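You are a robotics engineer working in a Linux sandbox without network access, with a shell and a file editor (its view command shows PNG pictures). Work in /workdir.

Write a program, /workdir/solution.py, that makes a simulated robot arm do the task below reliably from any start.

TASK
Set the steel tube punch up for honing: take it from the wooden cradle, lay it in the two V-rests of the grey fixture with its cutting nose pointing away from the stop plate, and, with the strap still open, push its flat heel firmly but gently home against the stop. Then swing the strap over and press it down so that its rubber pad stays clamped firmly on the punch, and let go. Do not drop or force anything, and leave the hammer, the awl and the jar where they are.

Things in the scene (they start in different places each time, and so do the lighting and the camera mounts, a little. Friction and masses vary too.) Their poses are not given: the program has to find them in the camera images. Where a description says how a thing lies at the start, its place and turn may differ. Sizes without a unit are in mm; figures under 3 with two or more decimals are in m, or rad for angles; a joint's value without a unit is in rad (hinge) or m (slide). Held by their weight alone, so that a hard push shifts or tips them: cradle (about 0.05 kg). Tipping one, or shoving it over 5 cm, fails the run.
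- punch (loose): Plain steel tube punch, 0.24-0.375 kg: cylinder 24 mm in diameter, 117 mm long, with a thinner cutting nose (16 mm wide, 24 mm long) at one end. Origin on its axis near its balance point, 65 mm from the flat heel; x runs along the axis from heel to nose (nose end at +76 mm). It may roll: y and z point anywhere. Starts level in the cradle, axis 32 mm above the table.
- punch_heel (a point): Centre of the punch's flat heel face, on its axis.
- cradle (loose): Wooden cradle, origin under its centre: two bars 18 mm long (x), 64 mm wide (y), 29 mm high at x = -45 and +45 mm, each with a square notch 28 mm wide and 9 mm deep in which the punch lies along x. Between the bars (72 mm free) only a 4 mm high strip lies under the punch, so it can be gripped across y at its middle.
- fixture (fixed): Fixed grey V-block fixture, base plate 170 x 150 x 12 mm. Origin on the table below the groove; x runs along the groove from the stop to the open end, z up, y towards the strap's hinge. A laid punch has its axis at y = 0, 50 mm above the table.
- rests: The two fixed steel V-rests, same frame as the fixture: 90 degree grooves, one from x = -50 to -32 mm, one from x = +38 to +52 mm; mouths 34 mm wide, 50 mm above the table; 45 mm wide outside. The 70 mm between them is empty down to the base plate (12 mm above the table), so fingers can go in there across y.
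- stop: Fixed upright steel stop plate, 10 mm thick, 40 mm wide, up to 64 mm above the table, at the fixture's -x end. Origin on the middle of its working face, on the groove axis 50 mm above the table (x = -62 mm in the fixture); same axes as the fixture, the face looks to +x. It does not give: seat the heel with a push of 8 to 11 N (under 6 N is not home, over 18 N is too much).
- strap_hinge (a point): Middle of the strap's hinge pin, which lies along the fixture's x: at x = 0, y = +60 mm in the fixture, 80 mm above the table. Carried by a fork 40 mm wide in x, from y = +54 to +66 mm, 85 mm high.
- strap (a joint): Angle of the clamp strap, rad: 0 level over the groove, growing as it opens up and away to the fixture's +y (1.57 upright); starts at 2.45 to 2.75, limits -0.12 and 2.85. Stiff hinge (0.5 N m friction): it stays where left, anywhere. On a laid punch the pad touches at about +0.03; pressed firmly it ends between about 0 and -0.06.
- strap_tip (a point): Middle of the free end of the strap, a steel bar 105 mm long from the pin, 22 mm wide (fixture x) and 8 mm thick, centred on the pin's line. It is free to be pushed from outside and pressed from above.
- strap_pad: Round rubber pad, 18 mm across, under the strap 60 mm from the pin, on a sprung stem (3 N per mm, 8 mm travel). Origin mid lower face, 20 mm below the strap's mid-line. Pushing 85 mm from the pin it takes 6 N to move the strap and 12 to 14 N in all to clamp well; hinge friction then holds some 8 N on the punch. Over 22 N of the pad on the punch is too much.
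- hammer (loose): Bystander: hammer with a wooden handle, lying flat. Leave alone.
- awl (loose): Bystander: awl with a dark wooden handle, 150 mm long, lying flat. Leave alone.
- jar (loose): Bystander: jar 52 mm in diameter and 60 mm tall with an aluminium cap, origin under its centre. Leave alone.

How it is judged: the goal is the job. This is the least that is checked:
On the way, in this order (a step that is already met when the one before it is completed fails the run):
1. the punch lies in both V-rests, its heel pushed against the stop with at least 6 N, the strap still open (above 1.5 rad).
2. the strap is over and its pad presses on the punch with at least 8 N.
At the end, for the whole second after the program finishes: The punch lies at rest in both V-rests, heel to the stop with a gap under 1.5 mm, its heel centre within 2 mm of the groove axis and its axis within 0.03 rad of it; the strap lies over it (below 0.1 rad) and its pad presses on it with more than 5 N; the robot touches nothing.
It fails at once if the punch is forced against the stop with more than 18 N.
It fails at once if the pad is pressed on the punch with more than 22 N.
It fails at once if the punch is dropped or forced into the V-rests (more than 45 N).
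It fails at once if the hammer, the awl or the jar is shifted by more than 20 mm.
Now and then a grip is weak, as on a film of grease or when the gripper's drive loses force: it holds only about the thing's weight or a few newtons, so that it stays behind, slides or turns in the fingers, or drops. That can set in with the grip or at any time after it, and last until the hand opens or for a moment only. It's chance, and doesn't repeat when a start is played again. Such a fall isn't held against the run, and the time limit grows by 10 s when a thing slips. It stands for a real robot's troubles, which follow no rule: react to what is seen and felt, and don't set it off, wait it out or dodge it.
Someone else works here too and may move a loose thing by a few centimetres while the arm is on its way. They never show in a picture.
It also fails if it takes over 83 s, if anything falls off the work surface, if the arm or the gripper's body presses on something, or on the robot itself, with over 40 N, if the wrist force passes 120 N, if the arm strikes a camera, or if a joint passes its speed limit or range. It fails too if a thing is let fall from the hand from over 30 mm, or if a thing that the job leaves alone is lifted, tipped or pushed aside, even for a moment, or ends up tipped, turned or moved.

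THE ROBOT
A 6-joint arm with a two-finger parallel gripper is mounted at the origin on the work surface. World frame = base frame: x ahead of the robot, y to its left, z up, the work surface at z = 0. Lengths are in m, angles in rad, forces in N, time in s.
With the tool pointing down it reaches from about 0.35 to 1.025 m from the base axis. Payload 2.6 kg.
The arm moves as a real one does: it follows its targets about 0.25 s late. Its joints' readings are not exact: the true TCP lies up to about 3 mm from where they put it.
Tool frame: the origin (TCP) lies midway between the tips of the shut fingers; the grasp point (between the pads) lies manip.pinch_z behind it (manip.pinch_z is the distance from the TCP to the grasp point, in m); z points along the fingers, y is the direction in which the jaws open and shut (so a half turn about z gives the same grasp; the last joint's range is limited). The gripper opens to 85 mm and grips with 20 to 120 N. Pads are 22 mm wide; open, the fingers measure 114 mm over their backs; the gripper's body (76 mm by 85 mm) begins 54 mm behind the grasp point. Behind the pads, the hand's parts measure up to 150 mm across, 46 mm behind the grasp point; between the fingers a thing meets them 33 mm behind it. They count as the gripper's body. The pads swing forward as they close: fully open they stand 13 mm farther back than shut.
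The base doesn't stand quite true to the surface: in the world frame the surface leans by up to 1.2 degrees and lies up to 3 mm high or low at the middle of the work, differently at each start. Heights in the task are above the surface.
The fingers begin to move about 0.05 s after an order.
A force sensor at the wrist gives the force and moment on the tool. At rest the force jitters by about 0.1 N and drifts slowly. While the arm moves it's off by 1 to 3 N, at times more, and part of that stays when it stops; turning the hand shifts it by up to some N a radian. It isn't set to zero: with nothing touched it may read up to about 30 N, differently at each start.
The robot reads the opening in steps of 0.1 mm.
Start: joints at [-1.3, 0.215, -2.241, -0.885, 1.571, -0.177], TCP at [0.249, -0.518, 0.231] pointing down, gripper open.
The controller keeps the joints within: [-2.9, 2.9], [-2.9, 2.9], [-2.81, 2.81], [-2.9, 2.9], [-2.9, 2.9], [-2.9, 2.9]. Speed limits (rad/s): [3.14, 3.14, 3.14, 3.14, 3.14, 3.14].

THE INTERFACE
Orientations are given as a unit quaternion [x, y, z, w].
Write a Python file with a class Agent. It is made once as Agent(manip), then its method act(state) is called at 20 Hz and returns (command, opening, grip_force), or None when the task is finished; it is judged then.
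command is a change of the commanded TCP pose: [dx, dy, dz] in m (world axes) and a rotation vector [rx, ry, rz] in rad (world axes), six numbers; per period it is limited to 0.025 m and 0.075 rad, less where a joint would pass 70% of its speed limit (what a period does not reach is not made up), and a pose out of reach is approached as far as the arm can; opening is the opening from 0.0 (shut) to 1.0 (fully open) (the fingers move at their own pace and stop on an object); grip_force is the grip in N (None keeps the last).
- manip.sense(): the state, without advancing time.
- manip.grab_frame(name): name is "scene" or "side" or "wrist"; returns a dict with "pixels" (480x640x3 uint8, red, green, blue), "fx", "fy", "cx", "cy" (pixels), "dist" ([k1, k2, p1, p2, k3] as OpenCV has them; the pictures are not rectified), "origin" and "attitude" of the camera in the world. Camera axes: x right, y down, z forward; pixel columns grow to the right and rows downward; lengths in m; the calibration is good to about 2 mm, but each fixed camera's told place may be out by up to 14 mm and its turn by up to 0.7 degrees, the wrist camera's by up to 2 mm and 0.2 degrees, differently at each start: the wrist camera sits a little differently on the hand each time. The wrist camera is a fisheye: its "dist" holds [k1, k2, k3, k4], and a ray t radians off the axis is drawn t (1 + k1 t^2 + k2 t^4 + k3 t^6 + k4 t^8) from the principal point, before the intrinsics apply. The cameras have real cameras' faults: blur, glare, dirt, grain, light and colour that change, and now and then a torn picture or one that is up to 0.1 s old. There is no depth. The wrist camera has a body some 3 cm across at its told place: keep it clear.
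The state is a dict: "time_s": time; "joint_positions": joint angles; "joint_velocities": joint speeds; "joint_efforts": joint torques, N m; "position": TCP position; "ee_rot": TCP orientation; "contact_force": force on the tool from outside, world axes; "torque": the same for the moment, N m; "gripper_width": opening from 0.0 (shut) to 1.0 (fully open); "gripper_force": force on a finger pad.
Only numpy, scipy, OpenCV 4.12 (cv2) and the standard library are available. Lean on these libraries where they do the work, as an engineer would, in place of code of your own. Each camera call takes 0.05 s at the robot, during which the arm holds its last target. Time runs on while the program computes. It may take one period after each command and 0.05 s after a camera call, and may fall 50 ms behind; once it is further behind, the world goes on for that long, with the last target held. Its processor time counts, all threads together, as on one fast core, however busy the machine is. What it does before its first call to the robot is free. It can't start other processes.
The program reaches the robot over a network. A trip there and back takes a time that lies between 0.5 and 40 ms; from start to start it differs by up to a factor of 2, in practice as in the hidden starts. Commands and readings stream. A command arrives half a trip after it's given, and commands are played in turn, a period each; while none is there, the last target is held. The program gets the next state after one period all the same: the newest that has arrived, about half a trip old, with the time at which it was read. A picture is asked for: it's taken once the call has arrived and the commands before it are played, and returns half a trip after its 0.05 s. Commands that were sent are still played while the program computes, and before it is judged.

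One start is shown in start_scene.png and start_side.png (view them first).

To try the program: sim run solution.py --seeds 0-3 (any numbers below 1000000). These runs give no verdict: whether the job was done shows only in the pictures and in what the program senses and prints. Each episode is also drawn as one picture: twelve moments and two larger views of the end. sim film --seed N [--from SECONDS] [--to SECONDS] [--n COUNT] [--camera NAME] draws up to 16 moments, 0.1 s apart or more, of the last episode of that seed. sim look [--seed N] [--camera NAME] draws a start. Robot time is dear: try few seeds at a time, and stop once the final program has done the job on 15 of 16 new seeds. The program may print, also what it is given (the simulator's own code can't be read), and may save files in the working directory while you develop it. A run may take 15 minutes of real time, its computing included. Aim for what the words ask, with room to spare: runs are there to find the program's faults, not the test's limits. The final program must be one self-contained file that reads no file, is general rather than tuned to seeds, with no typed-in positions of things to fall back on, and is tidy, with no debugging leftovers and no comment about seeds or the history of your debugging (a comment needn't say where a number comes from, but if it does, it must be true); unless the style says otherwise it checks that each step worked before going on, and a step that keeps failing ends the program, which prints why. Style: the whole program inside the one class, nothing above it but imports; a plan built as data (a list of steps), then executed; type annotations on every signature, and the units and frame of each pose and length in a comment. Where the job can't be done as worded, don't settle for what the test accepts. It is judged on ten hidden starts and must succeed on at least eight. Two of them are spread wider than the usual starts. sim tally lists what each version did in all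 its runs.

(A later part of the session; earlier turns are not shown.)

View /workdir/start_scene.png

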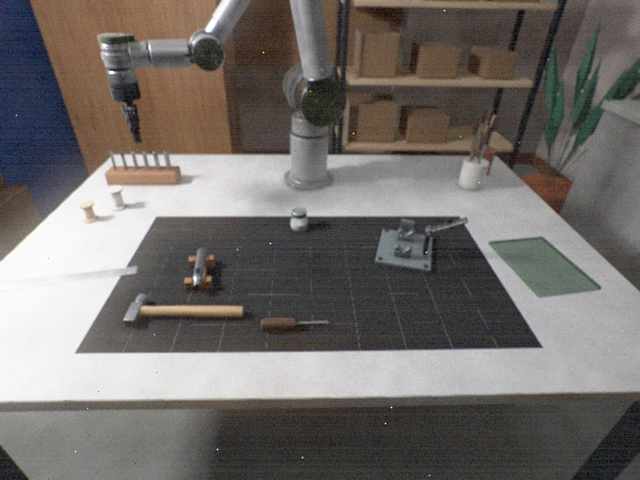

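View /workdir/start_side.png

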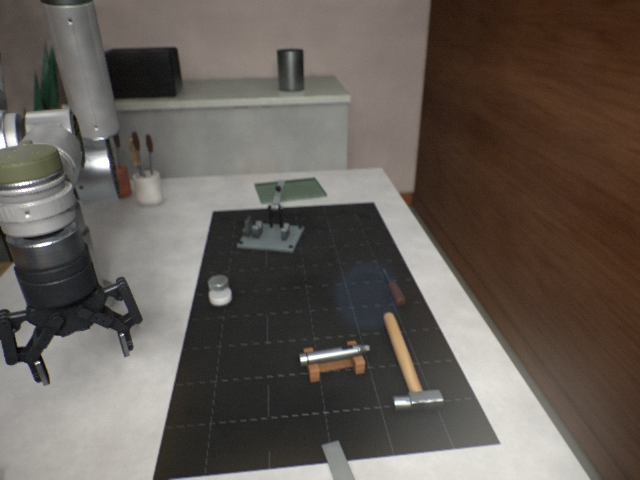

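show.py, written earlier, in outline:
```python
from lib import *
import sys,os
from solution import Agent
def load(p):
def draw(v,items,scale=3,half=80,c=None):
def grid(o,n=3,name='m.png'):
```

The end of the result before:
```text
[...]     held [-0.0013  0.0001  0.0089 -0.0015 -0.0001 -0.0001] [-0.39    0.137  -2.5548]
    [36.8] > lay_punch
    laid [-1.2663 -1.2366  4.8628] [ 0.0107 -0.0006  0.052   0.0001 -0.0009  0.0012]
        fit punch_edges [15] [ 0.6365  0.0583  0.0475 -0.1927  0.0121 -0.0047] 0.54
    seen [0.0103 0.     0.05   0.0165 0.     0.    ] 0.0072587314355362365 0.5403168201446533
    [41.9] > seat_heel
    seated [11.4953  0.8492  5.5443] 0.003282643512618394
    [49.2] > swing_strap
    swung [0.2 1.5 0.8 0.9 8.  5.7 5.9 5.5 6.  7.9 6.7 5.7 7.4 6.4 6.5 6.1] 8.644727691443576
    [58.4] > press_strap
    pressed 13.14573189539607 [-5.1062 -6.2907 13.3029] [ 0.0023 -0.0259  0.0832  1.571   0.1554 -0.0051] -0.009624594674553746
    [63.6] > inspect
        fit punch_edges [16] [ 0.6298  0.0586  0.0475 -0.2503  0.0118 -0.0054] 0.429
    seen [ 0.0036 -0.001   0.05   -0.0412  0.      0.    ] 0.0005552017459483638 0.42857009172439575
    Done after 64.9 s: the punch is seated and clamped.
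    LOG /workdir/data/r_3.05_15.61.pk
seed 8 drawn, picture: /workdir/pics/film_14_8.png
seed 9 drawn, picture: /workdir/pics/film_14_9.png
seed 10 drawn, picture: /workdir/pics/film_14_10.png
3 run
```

```bash
cd /workdir; f=data/r_-0.20_0.39.pk; python3 show.py $f 8; python3 -c "
from show import *
grid([cv2.imread('m.png')[:960]],1)"; python3 show.py $f t 32.3 34 2;  f=data/r_3.05_15.61.pk; python3 show.py $f t 45.5 49.5 2
```

View /workdir/m.png

```text
32.32 grip_p cmd [-32.06 -90.8   23.96] at [-31.84 -92.18  33.29] F [ 0.3 -0.1  0.4] w 42.0 g 0
32.42 grip_p cmd [-32.07 -90.76  21.  ] at [-31.87 -92.14  30.62] F [-0.3 -0.   0.2] w 42.0 g 0
32.52 grip_p cmd [-32.09 -90.72  18.07] at [-31.87 -92.11  27.82] F [-0.1  0.4 -0.2] w 42.0 g 0
32.62 grip_p cmd [-32.1  -90.68  15.23] at [-31.89 -92.08  24.95] F [-0.   0.8  0. ] w 42.0 g 0
32.72 grip_p cmd [-32.11 -90.64  12.53] at [-31.91 -92.06  22.03] F [ 0.1 -0.4  0.7] w 42.0 g 0
32.82 grip_p cmd [-32.12 -90.6   10.04] at [-31.9  -92.03  19.16] F [-0.  -0.5  0.2] w 42.0 g 0
32.92 grip_p cmd [-32.13 -90.57   7.82] at [-31.92 -91.89  16.36] F [0.1 0.1 0.4] w 42.0 g 0
33.02 grip_p cmd [-32.13 -90.55   5.93] at [-31.94 -91.75  13.73] F [0.1 0.2 0.5] w 42.0 g 0
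33.12 grip_p cmd [-32.14 -90.53   4.42] at [-31.95 -91.71  11.32] F [0.  0.4 0.5] w 42.0 g 0
33.22 grip_p cmd [-32.   -91.12   8.9 ] at [-31.71 -91.68  10.32] F [-13.    0.9  20.6] w 42.0 g 10
33.32 grip_p cmd [-31.87 -91.71  13.39] at [-31.55 -91.63  10.14] F [-24.    1.6  39.7] w 42.0 g 20
33.42 find_p cmd [-31.97 -91.74  19.6 ] at [-31.58 -91.63  10.13] F [-24.2   1.7  38.3] w 42.0 g 19
33.52 find_p cmd [-32.24 -91.83  35.39] at [-31.69 -91.7   10.39] F [-15.2   1.6  13.8] w 42.0 g 7
33.62 find_p cmd [-32.6  -91.94  56.52] at [-30.13 -92.51  14.23] F [-0.7 -0.5  0.1] w 42.0 g 0
33.72 find_p cmd [-32.98 -92.06  78.7 ] at [-30.62 -92.23  23.89] F [-0.7 -0.1 -0.5] w 42.0 g 0
33.82 find_p cmd [-33.3  -92.17  97.7 ] at [-30.32 -92.33  39.55] F [ 0.4  1.2 -0.8] w 42.0 g 0
33.92 find_p cmd [-33.5  -92.23 109.23] at [-29.81 -92.74  59.02] F [ 0.5  0.4 -0.7] w 42.0 g 0
45.51 seat_h cmd [92.86 -0.   40.  ] at [94.34 -0.35 40.1 ] F [ 1.  -0.5  0.2] w 0.0 g 0
45.61 seat_h cmd [92.66 -0.   40.  ] at [93.97 -0.   40.15] F [ 0.9 -0.5 -0.1] w 0.0 g 0
45.71 seat_h cmd [92.46 -0.   40.  ] at [93.62  0.23 40.12] F [ 0.6 -0.5 -0. ] w 0.0 g 0
45.81 seat_h cmd [92.26 -0.   40.  ] at [93.37  0.37 40.13] F [ 0.5 -0.4  0.2] w 0.0 g 0
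45.91 seat_h cmd [92.06 -0.   40.  ] at [93.18  0.42 40.12] F [ 1.6 -0.6 -0.6] w 0.0 g 1
46.01 seat_h cmd [91.86 -0.   39.86] at [93.18  0.44 40.23] F [ 3.1  0.  -1.2] w 0.0 g 2
46.11 seat_h cmd [91.66 -0.   39.52] at [93.16  0.47 40.4 ] F [ 4.4  0.  -1.5] w 0.0 g 2
46.21 seat_h cmd [91.47 -0.   39.14] at [93.18  0.43 40.56] F [ 5.8 -0.1 -1.6] w 0.0 g 3
46.31 seat_h cmd [91.3  -0.   38.76] at [93.17  0.41 40.62] F [ 6.4 -0.  -1.6] w 0.0 g 3
46.41 seat_h cmd [91.15 -0.   38.37] at [93.19  0.43 40.71] F [ 6.7  0.  -1.4] w 0.0 g 3
46.51 seat_h cmd [91.01 -0.   37.96] at [93.22  0.38 40.82] F [ 6.7 -0.1 -1.4] w 0.0 g 3
46.61 seat_h cmd [90.86 -0.   37.53] at [93.22  0.39 40.9 ] F [ 6.8  0.2 -1.6] w 0.0 g 3
46.71 seat_h cmd [90.72 -0.   37.08] at [93.22  0.41 40.97] F [ 6.6  0.  -1.4] w 0.0 g 3
46.81 seat_h cmd [90.57 -0.   36.6 ] at [93.24  0.39 41.06] F [ 6.2  0.  -1.6] w 0.0 g 3
46.91 seat_h cmd [90.42 -0.   36.1 ] at [93.24  0.45 41.13] F [ 6.1  0.1 -1.5] w 0.0 g 3
47.01 seat_h cmd [90.25 -0.   35.56] at [93.29  0.44 41.25] F [ 5.9 -0.  -1.5] w 0.0 g 3
47.11 seat_h cmd [90.08 -0.   34.99] at [93.3   0.45 41.34] F [ 5.5  0.1 -1.7] w 0.0 g 3
47.21 seat_h cmd [89.89 -0.   34.39] at [93.3   0.49 41.43] F [ 5.2  0.1 -1.4] w 0.0 g 3
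47.31 seat_h cmd [89.69 -0.   33.77] at [93.33  0.5  41.53] F [ 4.6  0.1 -1.5] w 0.0 g 2
47.41 seat_h cmd [89.52 -0.   33.33] at [93.27  0.51 40.47] F [ 7.3  0.4 -1.1] w 0.0 g 4
47.51 seat_h cmd [89.32 -0.   33.25] at [93.33  0.5  39.96] F [ 3.6 -1.3  4.1] w 0.0 g 2
47.61 seat_h cmd [89.13 -0.   33.29] at [93.32  0.56 39.07] F [6.  0.1 6.1] w 0.0 g 3
47.71 seat_h cmd [88.98 -0.   33.45] at [93.3   0.55 38.48] F [ 6.8 -0.1  7.3] w 0.0 g 4
47.81 seat_h cmd [88.84 -0.   33.65] at [93.32  0.56 38.48] F [7.3 0.  7.5] w 0.0 g 4
47.91 seat_h cmd [88.75 -0.   33.86] at [93.31  0.55 38.51] F [8.6 0.1 6.6] w 0.0 g 5
48.01 seat_h cmd [88.69 -0.   34.07] at [93.3   0.54 38.51] F [9.8 0.4 6.2] w 0.0 g 5
48.11 seat_h cmd [88.68 -0.   34.28] at [93.29  0.53 38.54] F [11.1  0.9  5.5] w 0.0 g 6
48.21 seat_h cmd [89.25 -0.   34.58] at [93.28  0.54 38.54] F [11.7  0.9  5.5] w 0.0 g 6
48.31 seat_h cmd [92.98 -0.   35.84] at [93.27  0.53 38.53] F [12.5  1.   5.2] w 0.0 g 6
48.41 seat_h cmd [98.34 -0.   37.66] at [93.28  0.53 38.54] F [12.3  1.1  5.4] w 0.0 g 6
48.51 seat_h cmd [103.17   0.    39.29] at [93.3   0.54 38.45] F [8.  0.3 7.3] w 0.0 g 4
48.61 seat_h cmd [105.26   0.    40.  ] at [93.27  0.8  36.85] F [ 0.6 -0.4  1.3] w 0.0 g 1
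48.71 seat_h cmd [105.18  -0.03  46.42] at [95.99  1.66 36.84] F [-0.1 -0.5 -0.8] w 0.0 g 0
48.81 seat_h cmd [104.99  -0.11  62.14] at [101.     1.94  39.21] F [ 0.8 -0.1  0.1] w 0.0 g 0
48.91 seat_h cmd [104.76  -0.2   81.85] at [101.29   2.24  38.91] F [ 0.2  0.2 -0. ] w 0.0 g 0
49.01 seat_h cmd [104.53  -0.29 100.23] at [100.13   1.78  44.79] F [ 0.6  0.7 -2.5] w 0.0 g 0
49.11 seat_h cmd [104.39  -0.35 111.97] at [103.08   2.36  63.56] F [-0.5  0.1  0.3] w 0.0 g 0
49.21 swing_ cmd [104.35  -0.37 115.26] at [104.21   2.34  81.98] F [-0.4 -0.2 -0.1] w 0.0 g 0
49.31 swing_ cmd [104.22  -0.42 126.18] at [104.85   2.51  97.63] F [ 0.5 -0.7  0.3] w 0.0 g 0
49.41 swing_ cmd [104.01  -0.51 143.77] at [104.72   2.   107.51] F [0.  0.1 0.5] w 0.0 g 0
```

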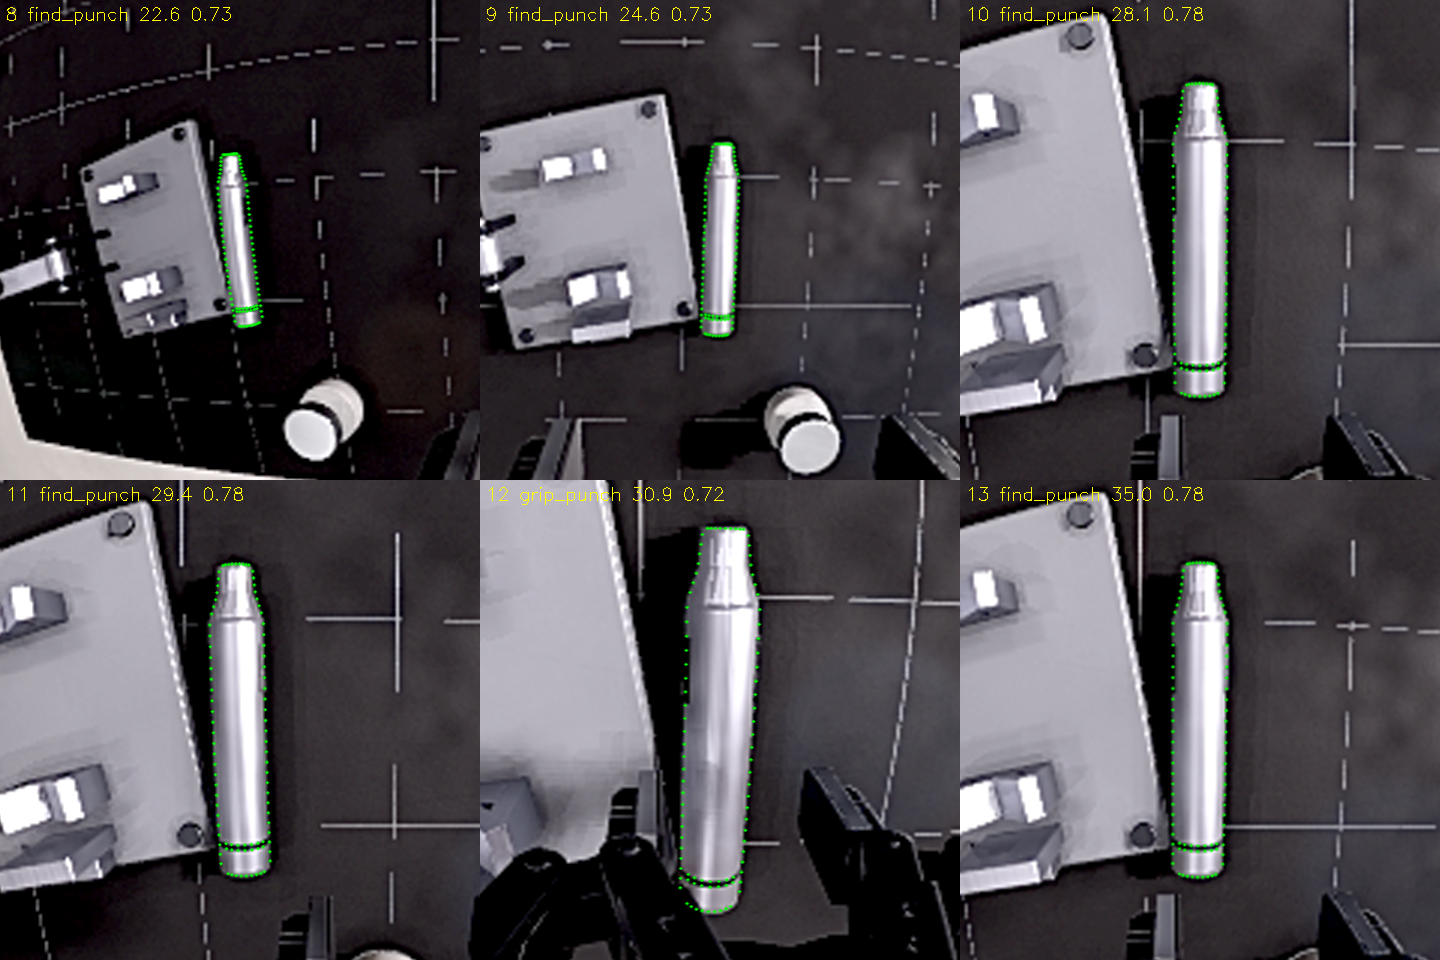

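```bash
cd /workdir; cat > kin.py <<'E'
from show import *
from scipy.optimize import least_squares
if __name__=='__main__':
    Ls=[pickle.load(open(p,'rb'))[0] for p in glob.glob('data/r_*')]
    S=[l for L in Ls for l in L[::25]]
    Q=np.array([l['joint_positions'] for l in S]); H=np.array([l['hand'] for l in S])
def fk(p,Q):
    # chain: axes guessed, offsets fitted
    T=np.tile(np.eye(4),(len(Q),1,1))
    for i,ax in enumerate(AX):
        M=np.tile(np.eye(4),(len(Q),1,1)); M[:,:3,:3]=R.from_rotvec(Q[:,i:i+1]*ax).as_matrix(); M[:,:3,3]=p[3*i:3*i+3]; T=T@M
    E=np.eye(4); E[:3,3]=p[18:21]; E[:3,:3]=R.from_rotvec(p[21:24]).as_matrix()
    return T@E
AX=np.array([[0,0,1],[0,1,0],[0,-1,0],[0,1,0],[0,0,1],[0,1,0]],float)
if __name__=='__main__':
    import itertools
    best=None
    for a5,a6 in itertools.product([[0,0,1],[0,0,-1],[1,0,0],[-1,0,0]],[[0,1,0],[0,-1,0]]):
      for s4 in (1,-1):
        AX[3]=[0,s4,0];AX[4]=a5;AX[5]=a6
        T=fk(np.zeros(24),Q); D=R.from_matrix(T[:,:3,:3].transpose(0,2,1)@H[:,:3,:3]); m=D.mean(); e=(D*m.inv()).magnitude().mean()
        if best is None or e<best[0]: best=(e,AX.copy(),m.as_rotvec())
    print(best); AX[:]=best[1]
    r=least_squares(lambda p:np.r_[(fk(np.r_[p,best[2]],Q)-H)[:,:3,3].ravel(),1e-4*p],np.zeros(21)); print(r.x.reshape(-1,3),abs(r.fun).max())
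    pickle.dump((AX,np.r_[r.x,best[2]]),open('kin.pk','wb'))
E
python3 kin.py
cat > jt.py <<'E'
from show import *
import kin
AX,P=pickle.load(open('kin.pk','rb')); kin.AX[:]=AX
def ik(T,q):
    def e(q):
        M=kin.fk(P,q[None])[0]; return np.r_[M[:3,3]-T[:3,3],R.from_matrix(M[:3,:3]@T[:3,:3].T).as_rotvec()]
    return kin.least_squares(e,q).x
L,V,FITS,F=load(sys.argv[1]); q0=None
for l in [l for l in L if float(sys.argv[2])<=l['time_s']<=float(sys.argv[3])][::int(sys.argv[4])]:
    q=l['joint_positions']; qc=ik(l['target'],q)
    if q0 is None: q0=q; e0=l['joint_efforts']
    print(f"{l['time_s']:.2f} q",((q-q0)*1e3).round(1)[:5],'qc',((qc-q0)*1e3).round(1)[:5],'tau',(l['joint_efforts']-e0).round(1)[:5],'F',(l['F']@F[:3,:3]).round(1),round(A.within(F,l['hand'])[2]*1e3,1))
E
python3 jt.py data/r_3.05_15.61.pk 43.3 48.7 2;python3 jt.py data/r_2.03_-10.57.pk 26.6 37 5
```

```text
(np.float64(8.515984024542039e-16), array([[ 0.,  0.,  1.],
       [ 0.,  1.,  0.],
       [ 0., -1.,  0.],
       [ 0.,  1.,  0.],
       [ 0.,  0.,  1.],
       [ 0., -1.,  0.]]), array([-1.2092, -1.2092, -1.2092]))
[[ 0.      0.      0.1626]
 [ 0.      0.0254  0.1626]
 [ 0.      0.0254  0.4438]
 [-0.      0.0254  0.374 ]
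 [-0.      0.0254  0.1172]
 [ 0.     -0.119   0.1172]
 [ 0.     -0.119  -0.    ]] 4.438499991761773e-05
43.31 q [0. 0. 0. 0. 0.] qc [ -0.7  19.6   1.5 -21.2  -0.1] tau [0. 0. 0. 0. 0.] F [0.2 0.5 2.4] 48.7
43.41 q [-0.  10.9  1.4 -9.9  0. ] qc [ -0.7  19.6   1.5 -21.2  -0.1] tau [ 0.  -1.8 -0.1 -0.   0.1] F [ 0.1 -0.3  2.5] 43.7
43.51 q [ -0.   15.9   2.3 -15.4   0. ] qc [ -0.7  19.6   1.5 -21.2  -0.1] tau [ 0.   0.8 -0.5  0.1  0.1] F [0.1 0.  2.6] 41.7
43.61 q [  0.   17.8   2.8 -18.2   0. ] qc [ -0.7  19.6   1.5 -21.2  -0.1] tau [ 0.   2.8 -0.8  0.2  0.2] F [-0.1 -0.3  2.9] 41.1
43.71 q [  0.   18.8   2.9 -19.3   0. ] qc [ -0.7  19.6   1.5 -21.2  -0.1] tau [ 0.   3.3 -0.7  0.1  0.2] F [ 0.4 -0.4  2.8] 40.7
43.81 q [ -0.   19.3   2.9 -19.8   0.1] qc [ -0.7  19.6   1.5 -21.2  -0.1] tau [-0.   3.4 -0.7  0.1  0.3] F [ 0.4 -0.3  2.7] 40.5
43.91 q [  0.   19.6   3.  -20.1   0. ] qc [ -0.6  19.2   0.1 -22.1  -0.1] tau [-0.   3.5 -0.8  0.1  0.4] F [-0.1  0.1 -0. ] 40.3
44.01 q [  0.   19.8   3.  -20.2   0. ] qc [ -0.5  18.3  -2.6 -23.9  -0.1] tau [ 0.   3.3 -1.3  0.1  0.4] F [-0.1  0.   0. ] 40.2
44.11 q [ -0.   19.8   3.  -20.7   0. ] qc [ -0.3  17.4  -5.3 -25.7  -0.1] tau [ 0.3  1.3 -5.2  0.1  0.5] F [-0.2 -0.1 -0.2] 40.3
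44.21 q [ -0.   19.8   3.  -21.9   0. ] qc [ -0.2  16.5  -8.  -27.5  -0.1] tau [  0.8  -3.2 -12.7   0.1   0.5] F [-0.1  0.   0.2] 40.6
44.31 q [  0.   19.8   2.9 -23.4   0. ] qc [ -0.   15.6 -10.7 -29.4  -0.1] tau [  1.4  -9.7 -20.9   0.1   0.6] F [-0.2  0.1  0.2] 40.9
44.41 q [ -0.   19.8  -0.3 -25.2   0. ] qc [  0.2  14.8 -13.4 -31.2  -0.1] tau [  2.3 -17.6 -19.9   0.2   0.7] F [-0.2 -0.5  0.4] 40.1
44.51 q [  0.   19.9  -4.9 -26.5   0. ] qc [  0.3  13.9 -16.1 -33.   -0. ] tau [  3.2 -27.9 -18.7  -0.    0.7] F [-0.3 -0.4 -0.3] 38.5
44.61 q [  0.   19.8  -8.2 -28.6   0. ] qc [  0.5  13.  -18.8 -34.8  -0. ] tau [  4.4 -39.9 -19.5   0.2   0.8] F [0.3 0.4 0.6] 37.8
44.71 q [ -0.   19.2 -11.1 -30.6   0.2] qc [  0.6  12.2 -21.5 -36.6  -0. ] tau [  5.7 -43.  -20.1   0.3   0.8] F [0.4 0.4 0. ] 37.6
44.81 q [  0.   17.2 -14.4 -32.    0. ] qc [  0.8  11.3 -24.2 -38.5  -0. ] tau [  7.2 -42.2 -19.2   0.    0.9] F [ 0.7  0.6 -0.1] 38.0
44.91 q [ -0.   15.  -17.1 -34.   -0. ] qc [  0.9  10.4 -26.8 -40.3  -0. ] tau [  8.9 -41.  -19.7   0.2   1. ] F [ 0.9  0.1 -0.6] 39.0
45.01 q [  0.   13.3 -19.9 -35.8   0.1] qc [  1.1   9.6 -29.5 -42.1  -0. ] tau [ 10.8 -41.  -19.7   0.2   1. ] F [ 0.3  0.3 -0.5] 39.6
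45.11 q [ -0.   12.  -22.7 -37.6   0.1] qc [  1.2   8.7 -32.2 -43.9  -0. ] tau [ 12.8 -41.  -19.7   0.2   1.1] F [ 0.5  0.5 -0.7] 39.8
45.21 q [  0.   11.  -25.4 -39.4   0.1] qc [  1.3   8.2 -33.8 -45.   -0. ] tau [ 15.  -41.1 -19.8   0.1   1.1] F [ 0.1  0.5 -0.6] 39.9
45.31 q [  0.   10.1 -28.1 -41.3   0.1] qc [  1.4   8.  -34.4 -45.5  -0. ] tau [ 17.4 -40.8 -19.7   0.2   1.2] F [ 0.5  0.6 -0.3] 40.0
45.41 q [  0.3   9.3 -30.3 -42.7  -0.2] qc [  1.4   7.8 -35.  -45.9  -0. ] tau [ 16.9 -40.7 -19.6   0.2   1.2] F [ 0.6 -0.  -0.5] 40.0
45.51 q [  0.8   8.8 -31.7 -43.7  -0.3] qc [  1.4   7.6 -35.6 -46.3  -0. ] tau [ 17.1 -40.4 -19.8   0.2   1.3] F [ 1.  -0.5  0.2] 40.1
45.61 q [  1.4   8.5 -32.6 -44.5  -0.3] qc [  1.5   7.4 -36.2 -46.7  -0. ] tau [ 16.9 -40.4 -19.9   0.3   1.4] F [ 0.9 -0.5 -0.1] 40.2
45.71 q [  1.7   8.3 -33.4 -45.   -0.3] qc [  1.5   7.3 -36.8 -47.1  -0. ] tau [ 17.  -40.3 -20.    0.3   1.6] F [ 0.6 -0.5 -0. ] 40.1
45.81 q [  2.    8.1 -34.  -45.4  -0.4] qc [  1.6   7.1 -37.4 -47.5  -0. ] tau [ 17.  -40.3 -20.1   0.3   1.7] F [ 0.5 -0.4  0.2] 40.1
45.91 q [  2.1   7.9 -34.6 -45.9  -0.5] qc [  1.6   6.9 -38.  -47.9  -0. ] tau [ 17.1 -40.3 -20.3   0.4   1.8] F [ 1.6 -0.6 -0.6] 40.1
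46.01 q [  2.1   7.8 -34.9 -46.6  -0.3] qc [  1.6   7.  -38.5 -48.6  -0. ] tau [ 17.3 -40.7 -21.1   0.6   1.9] F [ 3.1  0.  -1.2] 40.2
46.11 q [  2.2   7.6 -35.3 -47.3  -0.3] qc [  1.7   7.5 -39.  -49.6  -0. ] tau [ 17.4 -40.2 -21.7   0.9   2.1] F [ 4.4  0.  -1.5] 40.4
46.21 q [  2.1   7.4 -35.7 -48.   -0.4] qc [  1.7   8.2 -39.5 -50.7  -0. ] tau [ 17.6 -39.4 -22.3   1.1   2.1] F [ 5.8 -0.1 -1.6] 40.6
46.31 q [  2.1   7.4 -36.1 -49.   -0.4] qc [  1.7   8.9 -39.9 -51.8  -0. ] tau [ 17.7 -37.1 -22.6   1.2   2.1] F [ 6.4 -0.  -1.6] 40.6
46.41 q [  2.1   7.4 -36.5 -50.   -0.4] qc [  1.7   9.6 -40.2 -52.8  -0. ] tau [ 17.8 -34.  -22.7   1.3   2.1] F [ 6.7  0.  -1.4] 40.7
46.51 q [  2.    7.4 -36.9 -51.   -0.4] qc [  1.8  10.3 -40.6 -53.9  -0. ] tau [ 17.9 -30.5 -22.7   1.3   2.1] F [ 6.7 -0.1 -1.4] 40.8
46.61 q [  2.1   7.4 -37.3 -52.1  -0.4] qc [  1.8  11.1 -40.9 -55.   -0. ] tau [ 18.  -26.6 -22.7   1.3   2.2] F [ 6.8  0.2 -1.6] 40.9
46.71 q [  2.1   7.4 -37.7 -53.1  -0.4] qc [  1.8  12.  -41.1 -56.1  -0. ] tau [ 18.  -22.4 -22.7   1.3   2.1] F [ 6.6  0.  -1.4] 41.0
46.81 q [  2.1   7.4 -38.1 -54.1  -0.4] qc [  1.8  12.9 -41.5 -57.4  -0. ] tau [ 18.1 -18.  -22.6   1.2   2.1] F [ 6.2  0.  -1.6] 41.1
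46.91 q [  2.1   7.4 -38.5 -55.1  -0.4] qc [  1.9  13.8 -41.8 -58.6  -0. ] tau [ 18.2 -13.3 -22.5   1.2   2.1] F [ 6.1  0.1 -1.5] 41.1
47.01 q [  2.1   7.4 -38.8 -56.2  -0.4] qc [  1.9  14.9 -42.1 -60.   -0. ] tau [ 18.2  -8.3 -22.3   1.1   2.1] F [ 5.9 -0.  -1.5] 41.3
47.11 q [  2.1   7.4 -39.3 -57.3  -0.4] qc [  1.9  15.9 -42.4 -61.4  -0. ] tau [ 18.3  -3.1 -22.2   1.    2.1] F [ 5.5  0.1 -1.7] 41.3
47.21 q [  2.2   7.4 -39.7 -58.4  -0.3] qc [  1.9  17.1 -42.8 -62.9  -0. ] tau [ 18.4   2.6 -22.    1.    2.1] F [ 5.2  0.1 -1.4] 41.4
47.31 q [  2.2   7.5 -40.1 -59.7  -0.3] qc [  2.   18.3 -43.2 -64.5  -0. ] tau [ 18.6   8.9 -21.9   0.9   2.2] F [ 4.6  0.1 -1.5] 41.5
47.41 q [  2.3   9.7 -40.  -61.8  -0.5] qc [  2.   19.1 -43.6 -65.7  -0. ] tau [ 17.7   5.3 -23.2   1.5   2.3] F [ 7.3  0.4 -1.1] 40.5
47.51 q [  2.3  11.1 -40.1 -63.8  -0.9] qc [  2.   19.1 -44.2 -66.3  -0. ] tau [ 18.5  10.9 -24.1   1.8   2.3] F [ 3.6 -1.3  4.1] 40.0
47.61 q [  2.3  13.1 -40.  -66.1  -0.4] qc [  2.1  18.8 -44.7 -66.6  -0. ] tau [ 18.9   9.7 -25.2   2.9   2.5] F [6.  0.1 6.1] 39.1
47.71 q [  2.3  14.4 -40.1 -67.7  -0.4] qc [  2.1  18.3 -45.2 -66.6  -0. ] tau [ 19.   10.1 -26.3   3.3   2.4] F [ 6.8 -0.1  7.3] 38.5
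47.81 q [  2.3  14.6 -40.3 -68.6  -0.5] qc [  2.1  17.7 -45.7 -66.5  -0. ] tau [ 19.1  10.9 -26.5   3.5   2.4] F [7.3 0.  7.5] 38.5
47.91 q [  2.3  14.6 -40.6 -69.2  -0.5] qc [  2.1  17.2 -46.  -66.3  -0. ] tau [ 19.2   8.9 -27.    3.6   2.5] F [8.6 0.1 6.6] 38.5
48.01 q [  2.2  14.6 -40.7 -69.6  -0.4] qc [  2.2  16.7 -46.3 -66.   -0. ] tau [ 19.2   6.2 -27.5   3.8   2.4] F [9.8 0.4 6.2] 38.5
48.11 q [  2.2  14.6 -40.9 -69.8  -0.3] qc [  2.2  16.2 -46.4 -65.6  -0. ] tau [ 19.3   3.4 -28.    4.    2.4] F [11.1  0.9  5.5] 38.5
48.21 q [  2.2  14.6 -40.9 -69.9  -0.3] qc [  2.1  16.1 -44.8 -63.9  -0. ] tau [ 19.3   0.7 -28.4   4.2   2.5] F [11.7  0.9  5.5] 38.5
48.31 q [  2.2  14.6 -41.  -69.9  -0.3] qc [  1.4  16.8 -34.1 -53.9  -0. ] tau [ 19.2  -1.7 -28.2   4.6   2.4] F [12.5  1.   5.2] 38.5
48.41 q [  2.2  14.6 -40.9 -69.9  -0.3] qc [  0.5  17.9 -18.6 -39.5  -0. ] tau [ 18.5  -1.6 -19.9   7.    2.5] F [12.3  1.1  5.4] 38.5
48.51 q [  2.2  14.7 -40.5 -69.1  -0.4] qc [ -0.3  19.1  -4.6 -26.7  -0.1] tau [16.6  1.4 -6.  12.1  2.5] F [8.  0.3 7.3] 38.5
48.61 q [  2.5  15.8 -34.5 -55.9  -0.1] qc [ -0.7  19.6   1.5 -21.2  -0.1] tau [14.1  7.6 -0.5  8.9  2.5] F [ 0.6 -0.4  1.3] 36.8
26.62 q [0. 0. 0. 0. 0.] qc [1.3 2.3 2.8 5.6 1.8] tau [0. 0. 0. 0. 0.] F [0.2 0.4 2.4] 41.9
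26.87 q [-0.   1.   0.  -0.8  0. ] qc [1.4 1.7 0.5 4.  1.8] tau [ 0.1  0.2 -0.1 -0.   0.2] F [ 0.   0.1 -0.1] 41.4
27.12 q [-0.   1.1 -0.  -2.3 -0. ] qc [ 1.7  0.1 -5.3 -0.2  1.8] tau [  0.8  -4.3 -10.2  -0.    0.4] F [-0.1 -0.1 -0. ] 41.7
27.37 q [-0.   1.1 -4.1 -6.  -0. ] qc [  1.9  -1.5 -11.   -4.4   1.8] tau [  2.2 -17.9 -18.4  -0.1   0.7] F [-0.2  0.  -0.5] 41.1
27.62 q [ -0.    1.  -12.  -10.1  -0. ] qc [  2.2  -3.1 -16.8  -8.6   1.8] tau [  4.2 -40.3 -18.4  -0.    0.9] F [-0.1 -0.6  0. ] 39.3
27.87 q [ -0.   -1.8 -18.3 -14.5  -0. ] qc [  2.4  -4.7 -22.6 -12.8   1.8] tau [  7.  -43.9 -18.8   0.1   1.1] F [-0.2 -0.2 -0.4] 40.0
28.12 q [ -0.   -5.  -24.2 -18.5   0.7] qc [  2.7  -6.2 -28.3 -17.    1.8] tau [ 10.4 -43.9 -18.7  -0.    0.9] F [-0.2 -0.2 -0.1] 41.0
28.37 q [  0.   -6.8 -29.9 -22.8   0.8] qc [  2.8  -7.3 -32.3 -19.9   1.8] tau [ 14.6 -44.1 -19.    0.    0.9] F [ 0.6  0.1 -0.8] 41.2
28.62 q [  0.3  -8.  -34.3 -25.9   0.5] qc [  2.9  -7.7 -33.7 -21.    1.8] tau [ 16.5 -43.8 -18.9   0.1   0.8] F [ 0.3 -0.5 -0.4] 41.2
28.87 q [  1.2  -8.6 -36.1 -27.4   0.3] qc [  3.   -8.  -35.2 -22.    1.8] tau [ 16.8 -43.4 -19.2   0.2   0.9] F [ 0.7 -1.   0. ] 41.3
29.12 q [  1.6  -9.  -37.6 -28.4   0.3] qc [  3.   -8.4 -36.6 -23.1   1.8] tau [ 16.8 -43.3 -19.3   0.2   1. ] F [ 0.7 -0.9 -0. ] 41.3
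29.37 q [  1.7  -9.4 -39.1 -29.5   0.3] qc [  3.1  -8.8 -38.  -24.1   1.8] tau [ 16.8 -43.1 -19.4   0.3   1.1] F [ 0.7 -0.8  0.3] 41.3
29.62 q [  1.8  -9.7 -40.5 -30.5   0.3] qc [  3.2  -9.2 -39.5 -25.2   1.8] tau [ 16.8 -43.  -19.5   0.3   1.2] F [ 0.7 -1.   0.5] 41.3
29.87 q [  1.8 -10.1 -42.  -31.6   0.3] qc [  3.2  -9.5 -40.9 -26.3   1.8] tau [ 16.8 -42.8 -19.6   0.4   1.3] F [ 0.6 -1.1  0.6] 41.3
30.12 q [  1.9 -10.5 -43.4 -32.6   0.8] qc [  3.3  -9.9 -42.3 -27.3   1.8] tau [ 17.  -42.8 -19.6   0.4   1.1] F [ 0.9 -0.9  0.6] 41.2
30.37 q [  1.9 -10.9 -44.8 -33.6   0.9] qc [  3.4 -10.3 -43.7 -28.4   1.8] tau [ 17.4 -42.8 -19.7   0.4   1. ] F [ 0.8 -0.5  0.6] 41.2
30.62 q [  1.8 -11.1 -45.7 -35.1   1. ] qc [  3.4  -9.8 -44.9 -30.    1.8] tau [ 17.9 -43.  -21.1   0.8   0.8] F [ 4.8 -0.2 -1.2] 41.5
30.87 q [  1.8 -11.3 -46.6 -37.1   0.9] qc [  3.5  -8.9 -45.7 -31.7   1.8] tau [ 18.3 -39.8 -22.    1.1   0.8] F [ 6.2 -0.  -1.3] 41.7
31.12 q [  1.7 -11.3 -47.3 -39.    0.9] qc [  3.5  -7.9 -46.3 -33.3   1.8] tau [ 18.5 -34.5 -22.2   1.2   0.8] F [ 6.5 -0.2 -1.7] 41.9
31.37 q [  1.7 -11.3 -47.8 -40.6   0.8] qc [  3.6  -6.9 -46.8 -34.9   1.8] tau [ 18.6 -28.9 -22.2   1.2   0.8] F [ 6.8 -0.4 -1.6] 42.1
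31.62 q [  1.7 -11.3 -48.4 -42.2   0.9] qc [  3.6  -5.8 -47.4 -36.5   1.8] tau [ 18.7 -23.3 -22.2   1.2   0.8] F [ 6.4 -0.3 -1.9] 42.3
31.87 q [  1.7 -11.3 -49.1 -43.7   0.9] qc [  3.7  -4.8 -48.  -38.1   1.8] tau [ 17.6 -17.5 -22.2   1.1   0.8] F [ 6.4 -0.4 -1.7] 42.4
32.12 q [  2.2 -11.3 -49.5 -45.4   0.8] qc [  3.7  -3.8 -48.5 -39.7   1.8] tau [ 17.4 -11.7 -22.3   1.2   0.8] F [ 6.6 -0.3 -1.8] 42.7
32.37 q [  2.3 -11.3 -50.1 -47.    0.8] qc [  3.7  -2.7 -49.  -41.2   1.8] tau [ 17.4  -6.  -22.3   1.2   0.8] F [ 6.7 -0.4 -1.8] 42.9
32.62 q [  2.3 -11.3 -50.7 -48.5   0.8] qc [  3.8  -1.7 -49.6 -42.8   1.8] tau [ 17.4  -0.2 -22.3   1.2   0.8] F [ 6.5 -0.5 -1.6] 43.0
32.87 q [  2.4 -11.3 -51.2 -50.    0.8] qc [  3.8  -0.7 -50.2 -44.4   1.8] tau [ 17.4   5.4 -22.2   1.1   0.8] F [ 6.7 -0.7 -1.7] 43.2
33.12 q [  2.4 -10.1 -51.5 -52.    0.7] qc [  3.9   0.3 -50.6 -45.9   1.8] tau [ 17.5   2.7 -22.8   1.4   0.8] F [ 7.6 -0.6 -1.7] 42.8
33.37 q [  2.3  -9.2 -51.8 -53.7   0.7] qc [  3.9   1.2 -51.  -47.2   1.8] tau [ 17.6   2.9 -23.1   1.5   0.8] F [ 8.3 -0.7 -1.6] 42.4
33.62 q [  2.3  -8.3 -52.  -55.2   0.7] qc [  3.9   2.2 -51.2 -48.3   1.8] tau [ 17.7   3.  -23.5   1.6   0.8] F [ 8.6 -0.6 -1.8] 42.1
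33.87 q [  2.3  -7.4 -52.1 -56.5   0.6] qc [  4.    3.  -51.4 -49.4   1.8] tau [ 17.8   3.1 -23.7   1.7   0.8] F [ 9.  -0.6 -1.6] 41.9
34.12 q [  2.2  -6.6 -52.2 -57.8   0.5] qc [  4.    3.8 -51.6 -50.3   1.8] tau [ 17.8   3.3 -23.8   1.8   0.8] F [ 8.8 -0.6 -0.8] 41.6
34.37 q [  2.2  -6.  -52.4 -58.9   0.3] qc [  4.    4.4 -51.8 -51.2   1.8] tau [ 17.9   4.  -23.8   1.9   0.8] F [ 8.1 -1.2  0.4] 41.4
34.62 q [  2.2  -5.6 -52.6 -60.    0.2] qc [  4.    4.7 -52.3 -51.9   1.8] tau [ 18.    4.6 -23.8   2.1   0.8] F [ 7.5 -1.4  1.7] 41.3
34.87 q [  2.1  -5.4 -52.9 -61.1   0.2] qc [  4.1   4.8 -52.8 -52.5   1.8] tau [ 18.    4.9 -24.1   2.2   0.8] F [ 7.6 -1.5  2.1] 41.4
35.12 q [  2.1  -5.3 -53.1 -61.9   0.3] qc [  4.1   4.8 -53.3 -53.1   1.8] tau [ 18.1   4.9 -24.5   2.3   0.8] F [ 8.5 -1.1  1.5] 41.4
35.37 q [  2.1  -5.2 -53.4 -62.6   0.3] qc [  4.1   5.  -53.6 -53.5   1.8] tau [ 18.2   4.9 -24.8   2.4   0.8] F [ 9.2 -1.1  1.3] 41.4
35.62 q [  2.2  -5.1 -53.6 -63.1   0.3] qc [  4.1   5.1 -53.7 -53.8   1.8] tau [ 18.2   4.9 -25.    2.5   0.8] F [ 9.7 -1.   1.2] 41.4
35.87 q [  2.1  -5.  -53.7 -63.6   0.4] qc [  4.1   5.2 -53.9 -54.1   1.8] tau [ 18.3   5.1 -25.2   2.5   0.8] F [ 9.9 -1.1  1.3] 41.4
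36.12 q [  2.1  -4.9 -53.8 -64.    0.3] qc [  4.1   5.3 -54.1 -54.4   1.8] tau [ 18.3   5.2 -25.3   2.6   0.8] F [10.1 -1.   1.4] 41.4
36.37 q [  2.1  -4.8 -53.9 -64.4   0.3] qc [  4.1   5.4 -54.3 -54.7   1.8] tau [ 18.3   5.3 -25.4   2.7   0.8] F [10.2 -1.   1.5] 41.4
36.62 q [  2.1  -4.8 -54.1 -64.8   0.3] qc [  4.1   5.4 -54.4 -54.7   1.8] tau [ 18.4   5.3 -25.5   2.7   0.8] F [10.4 -0.8  1.5] 41.4
36.87 q [  2.1  -4.7 -54.1 -64.9   0.3] qc [  3.5   8.9 -40.1 -44.    1.8] tau [ 18.2   5.8 -23.3   3.1   0.8] F [10.4 -0.9  1.8] 41.4
```

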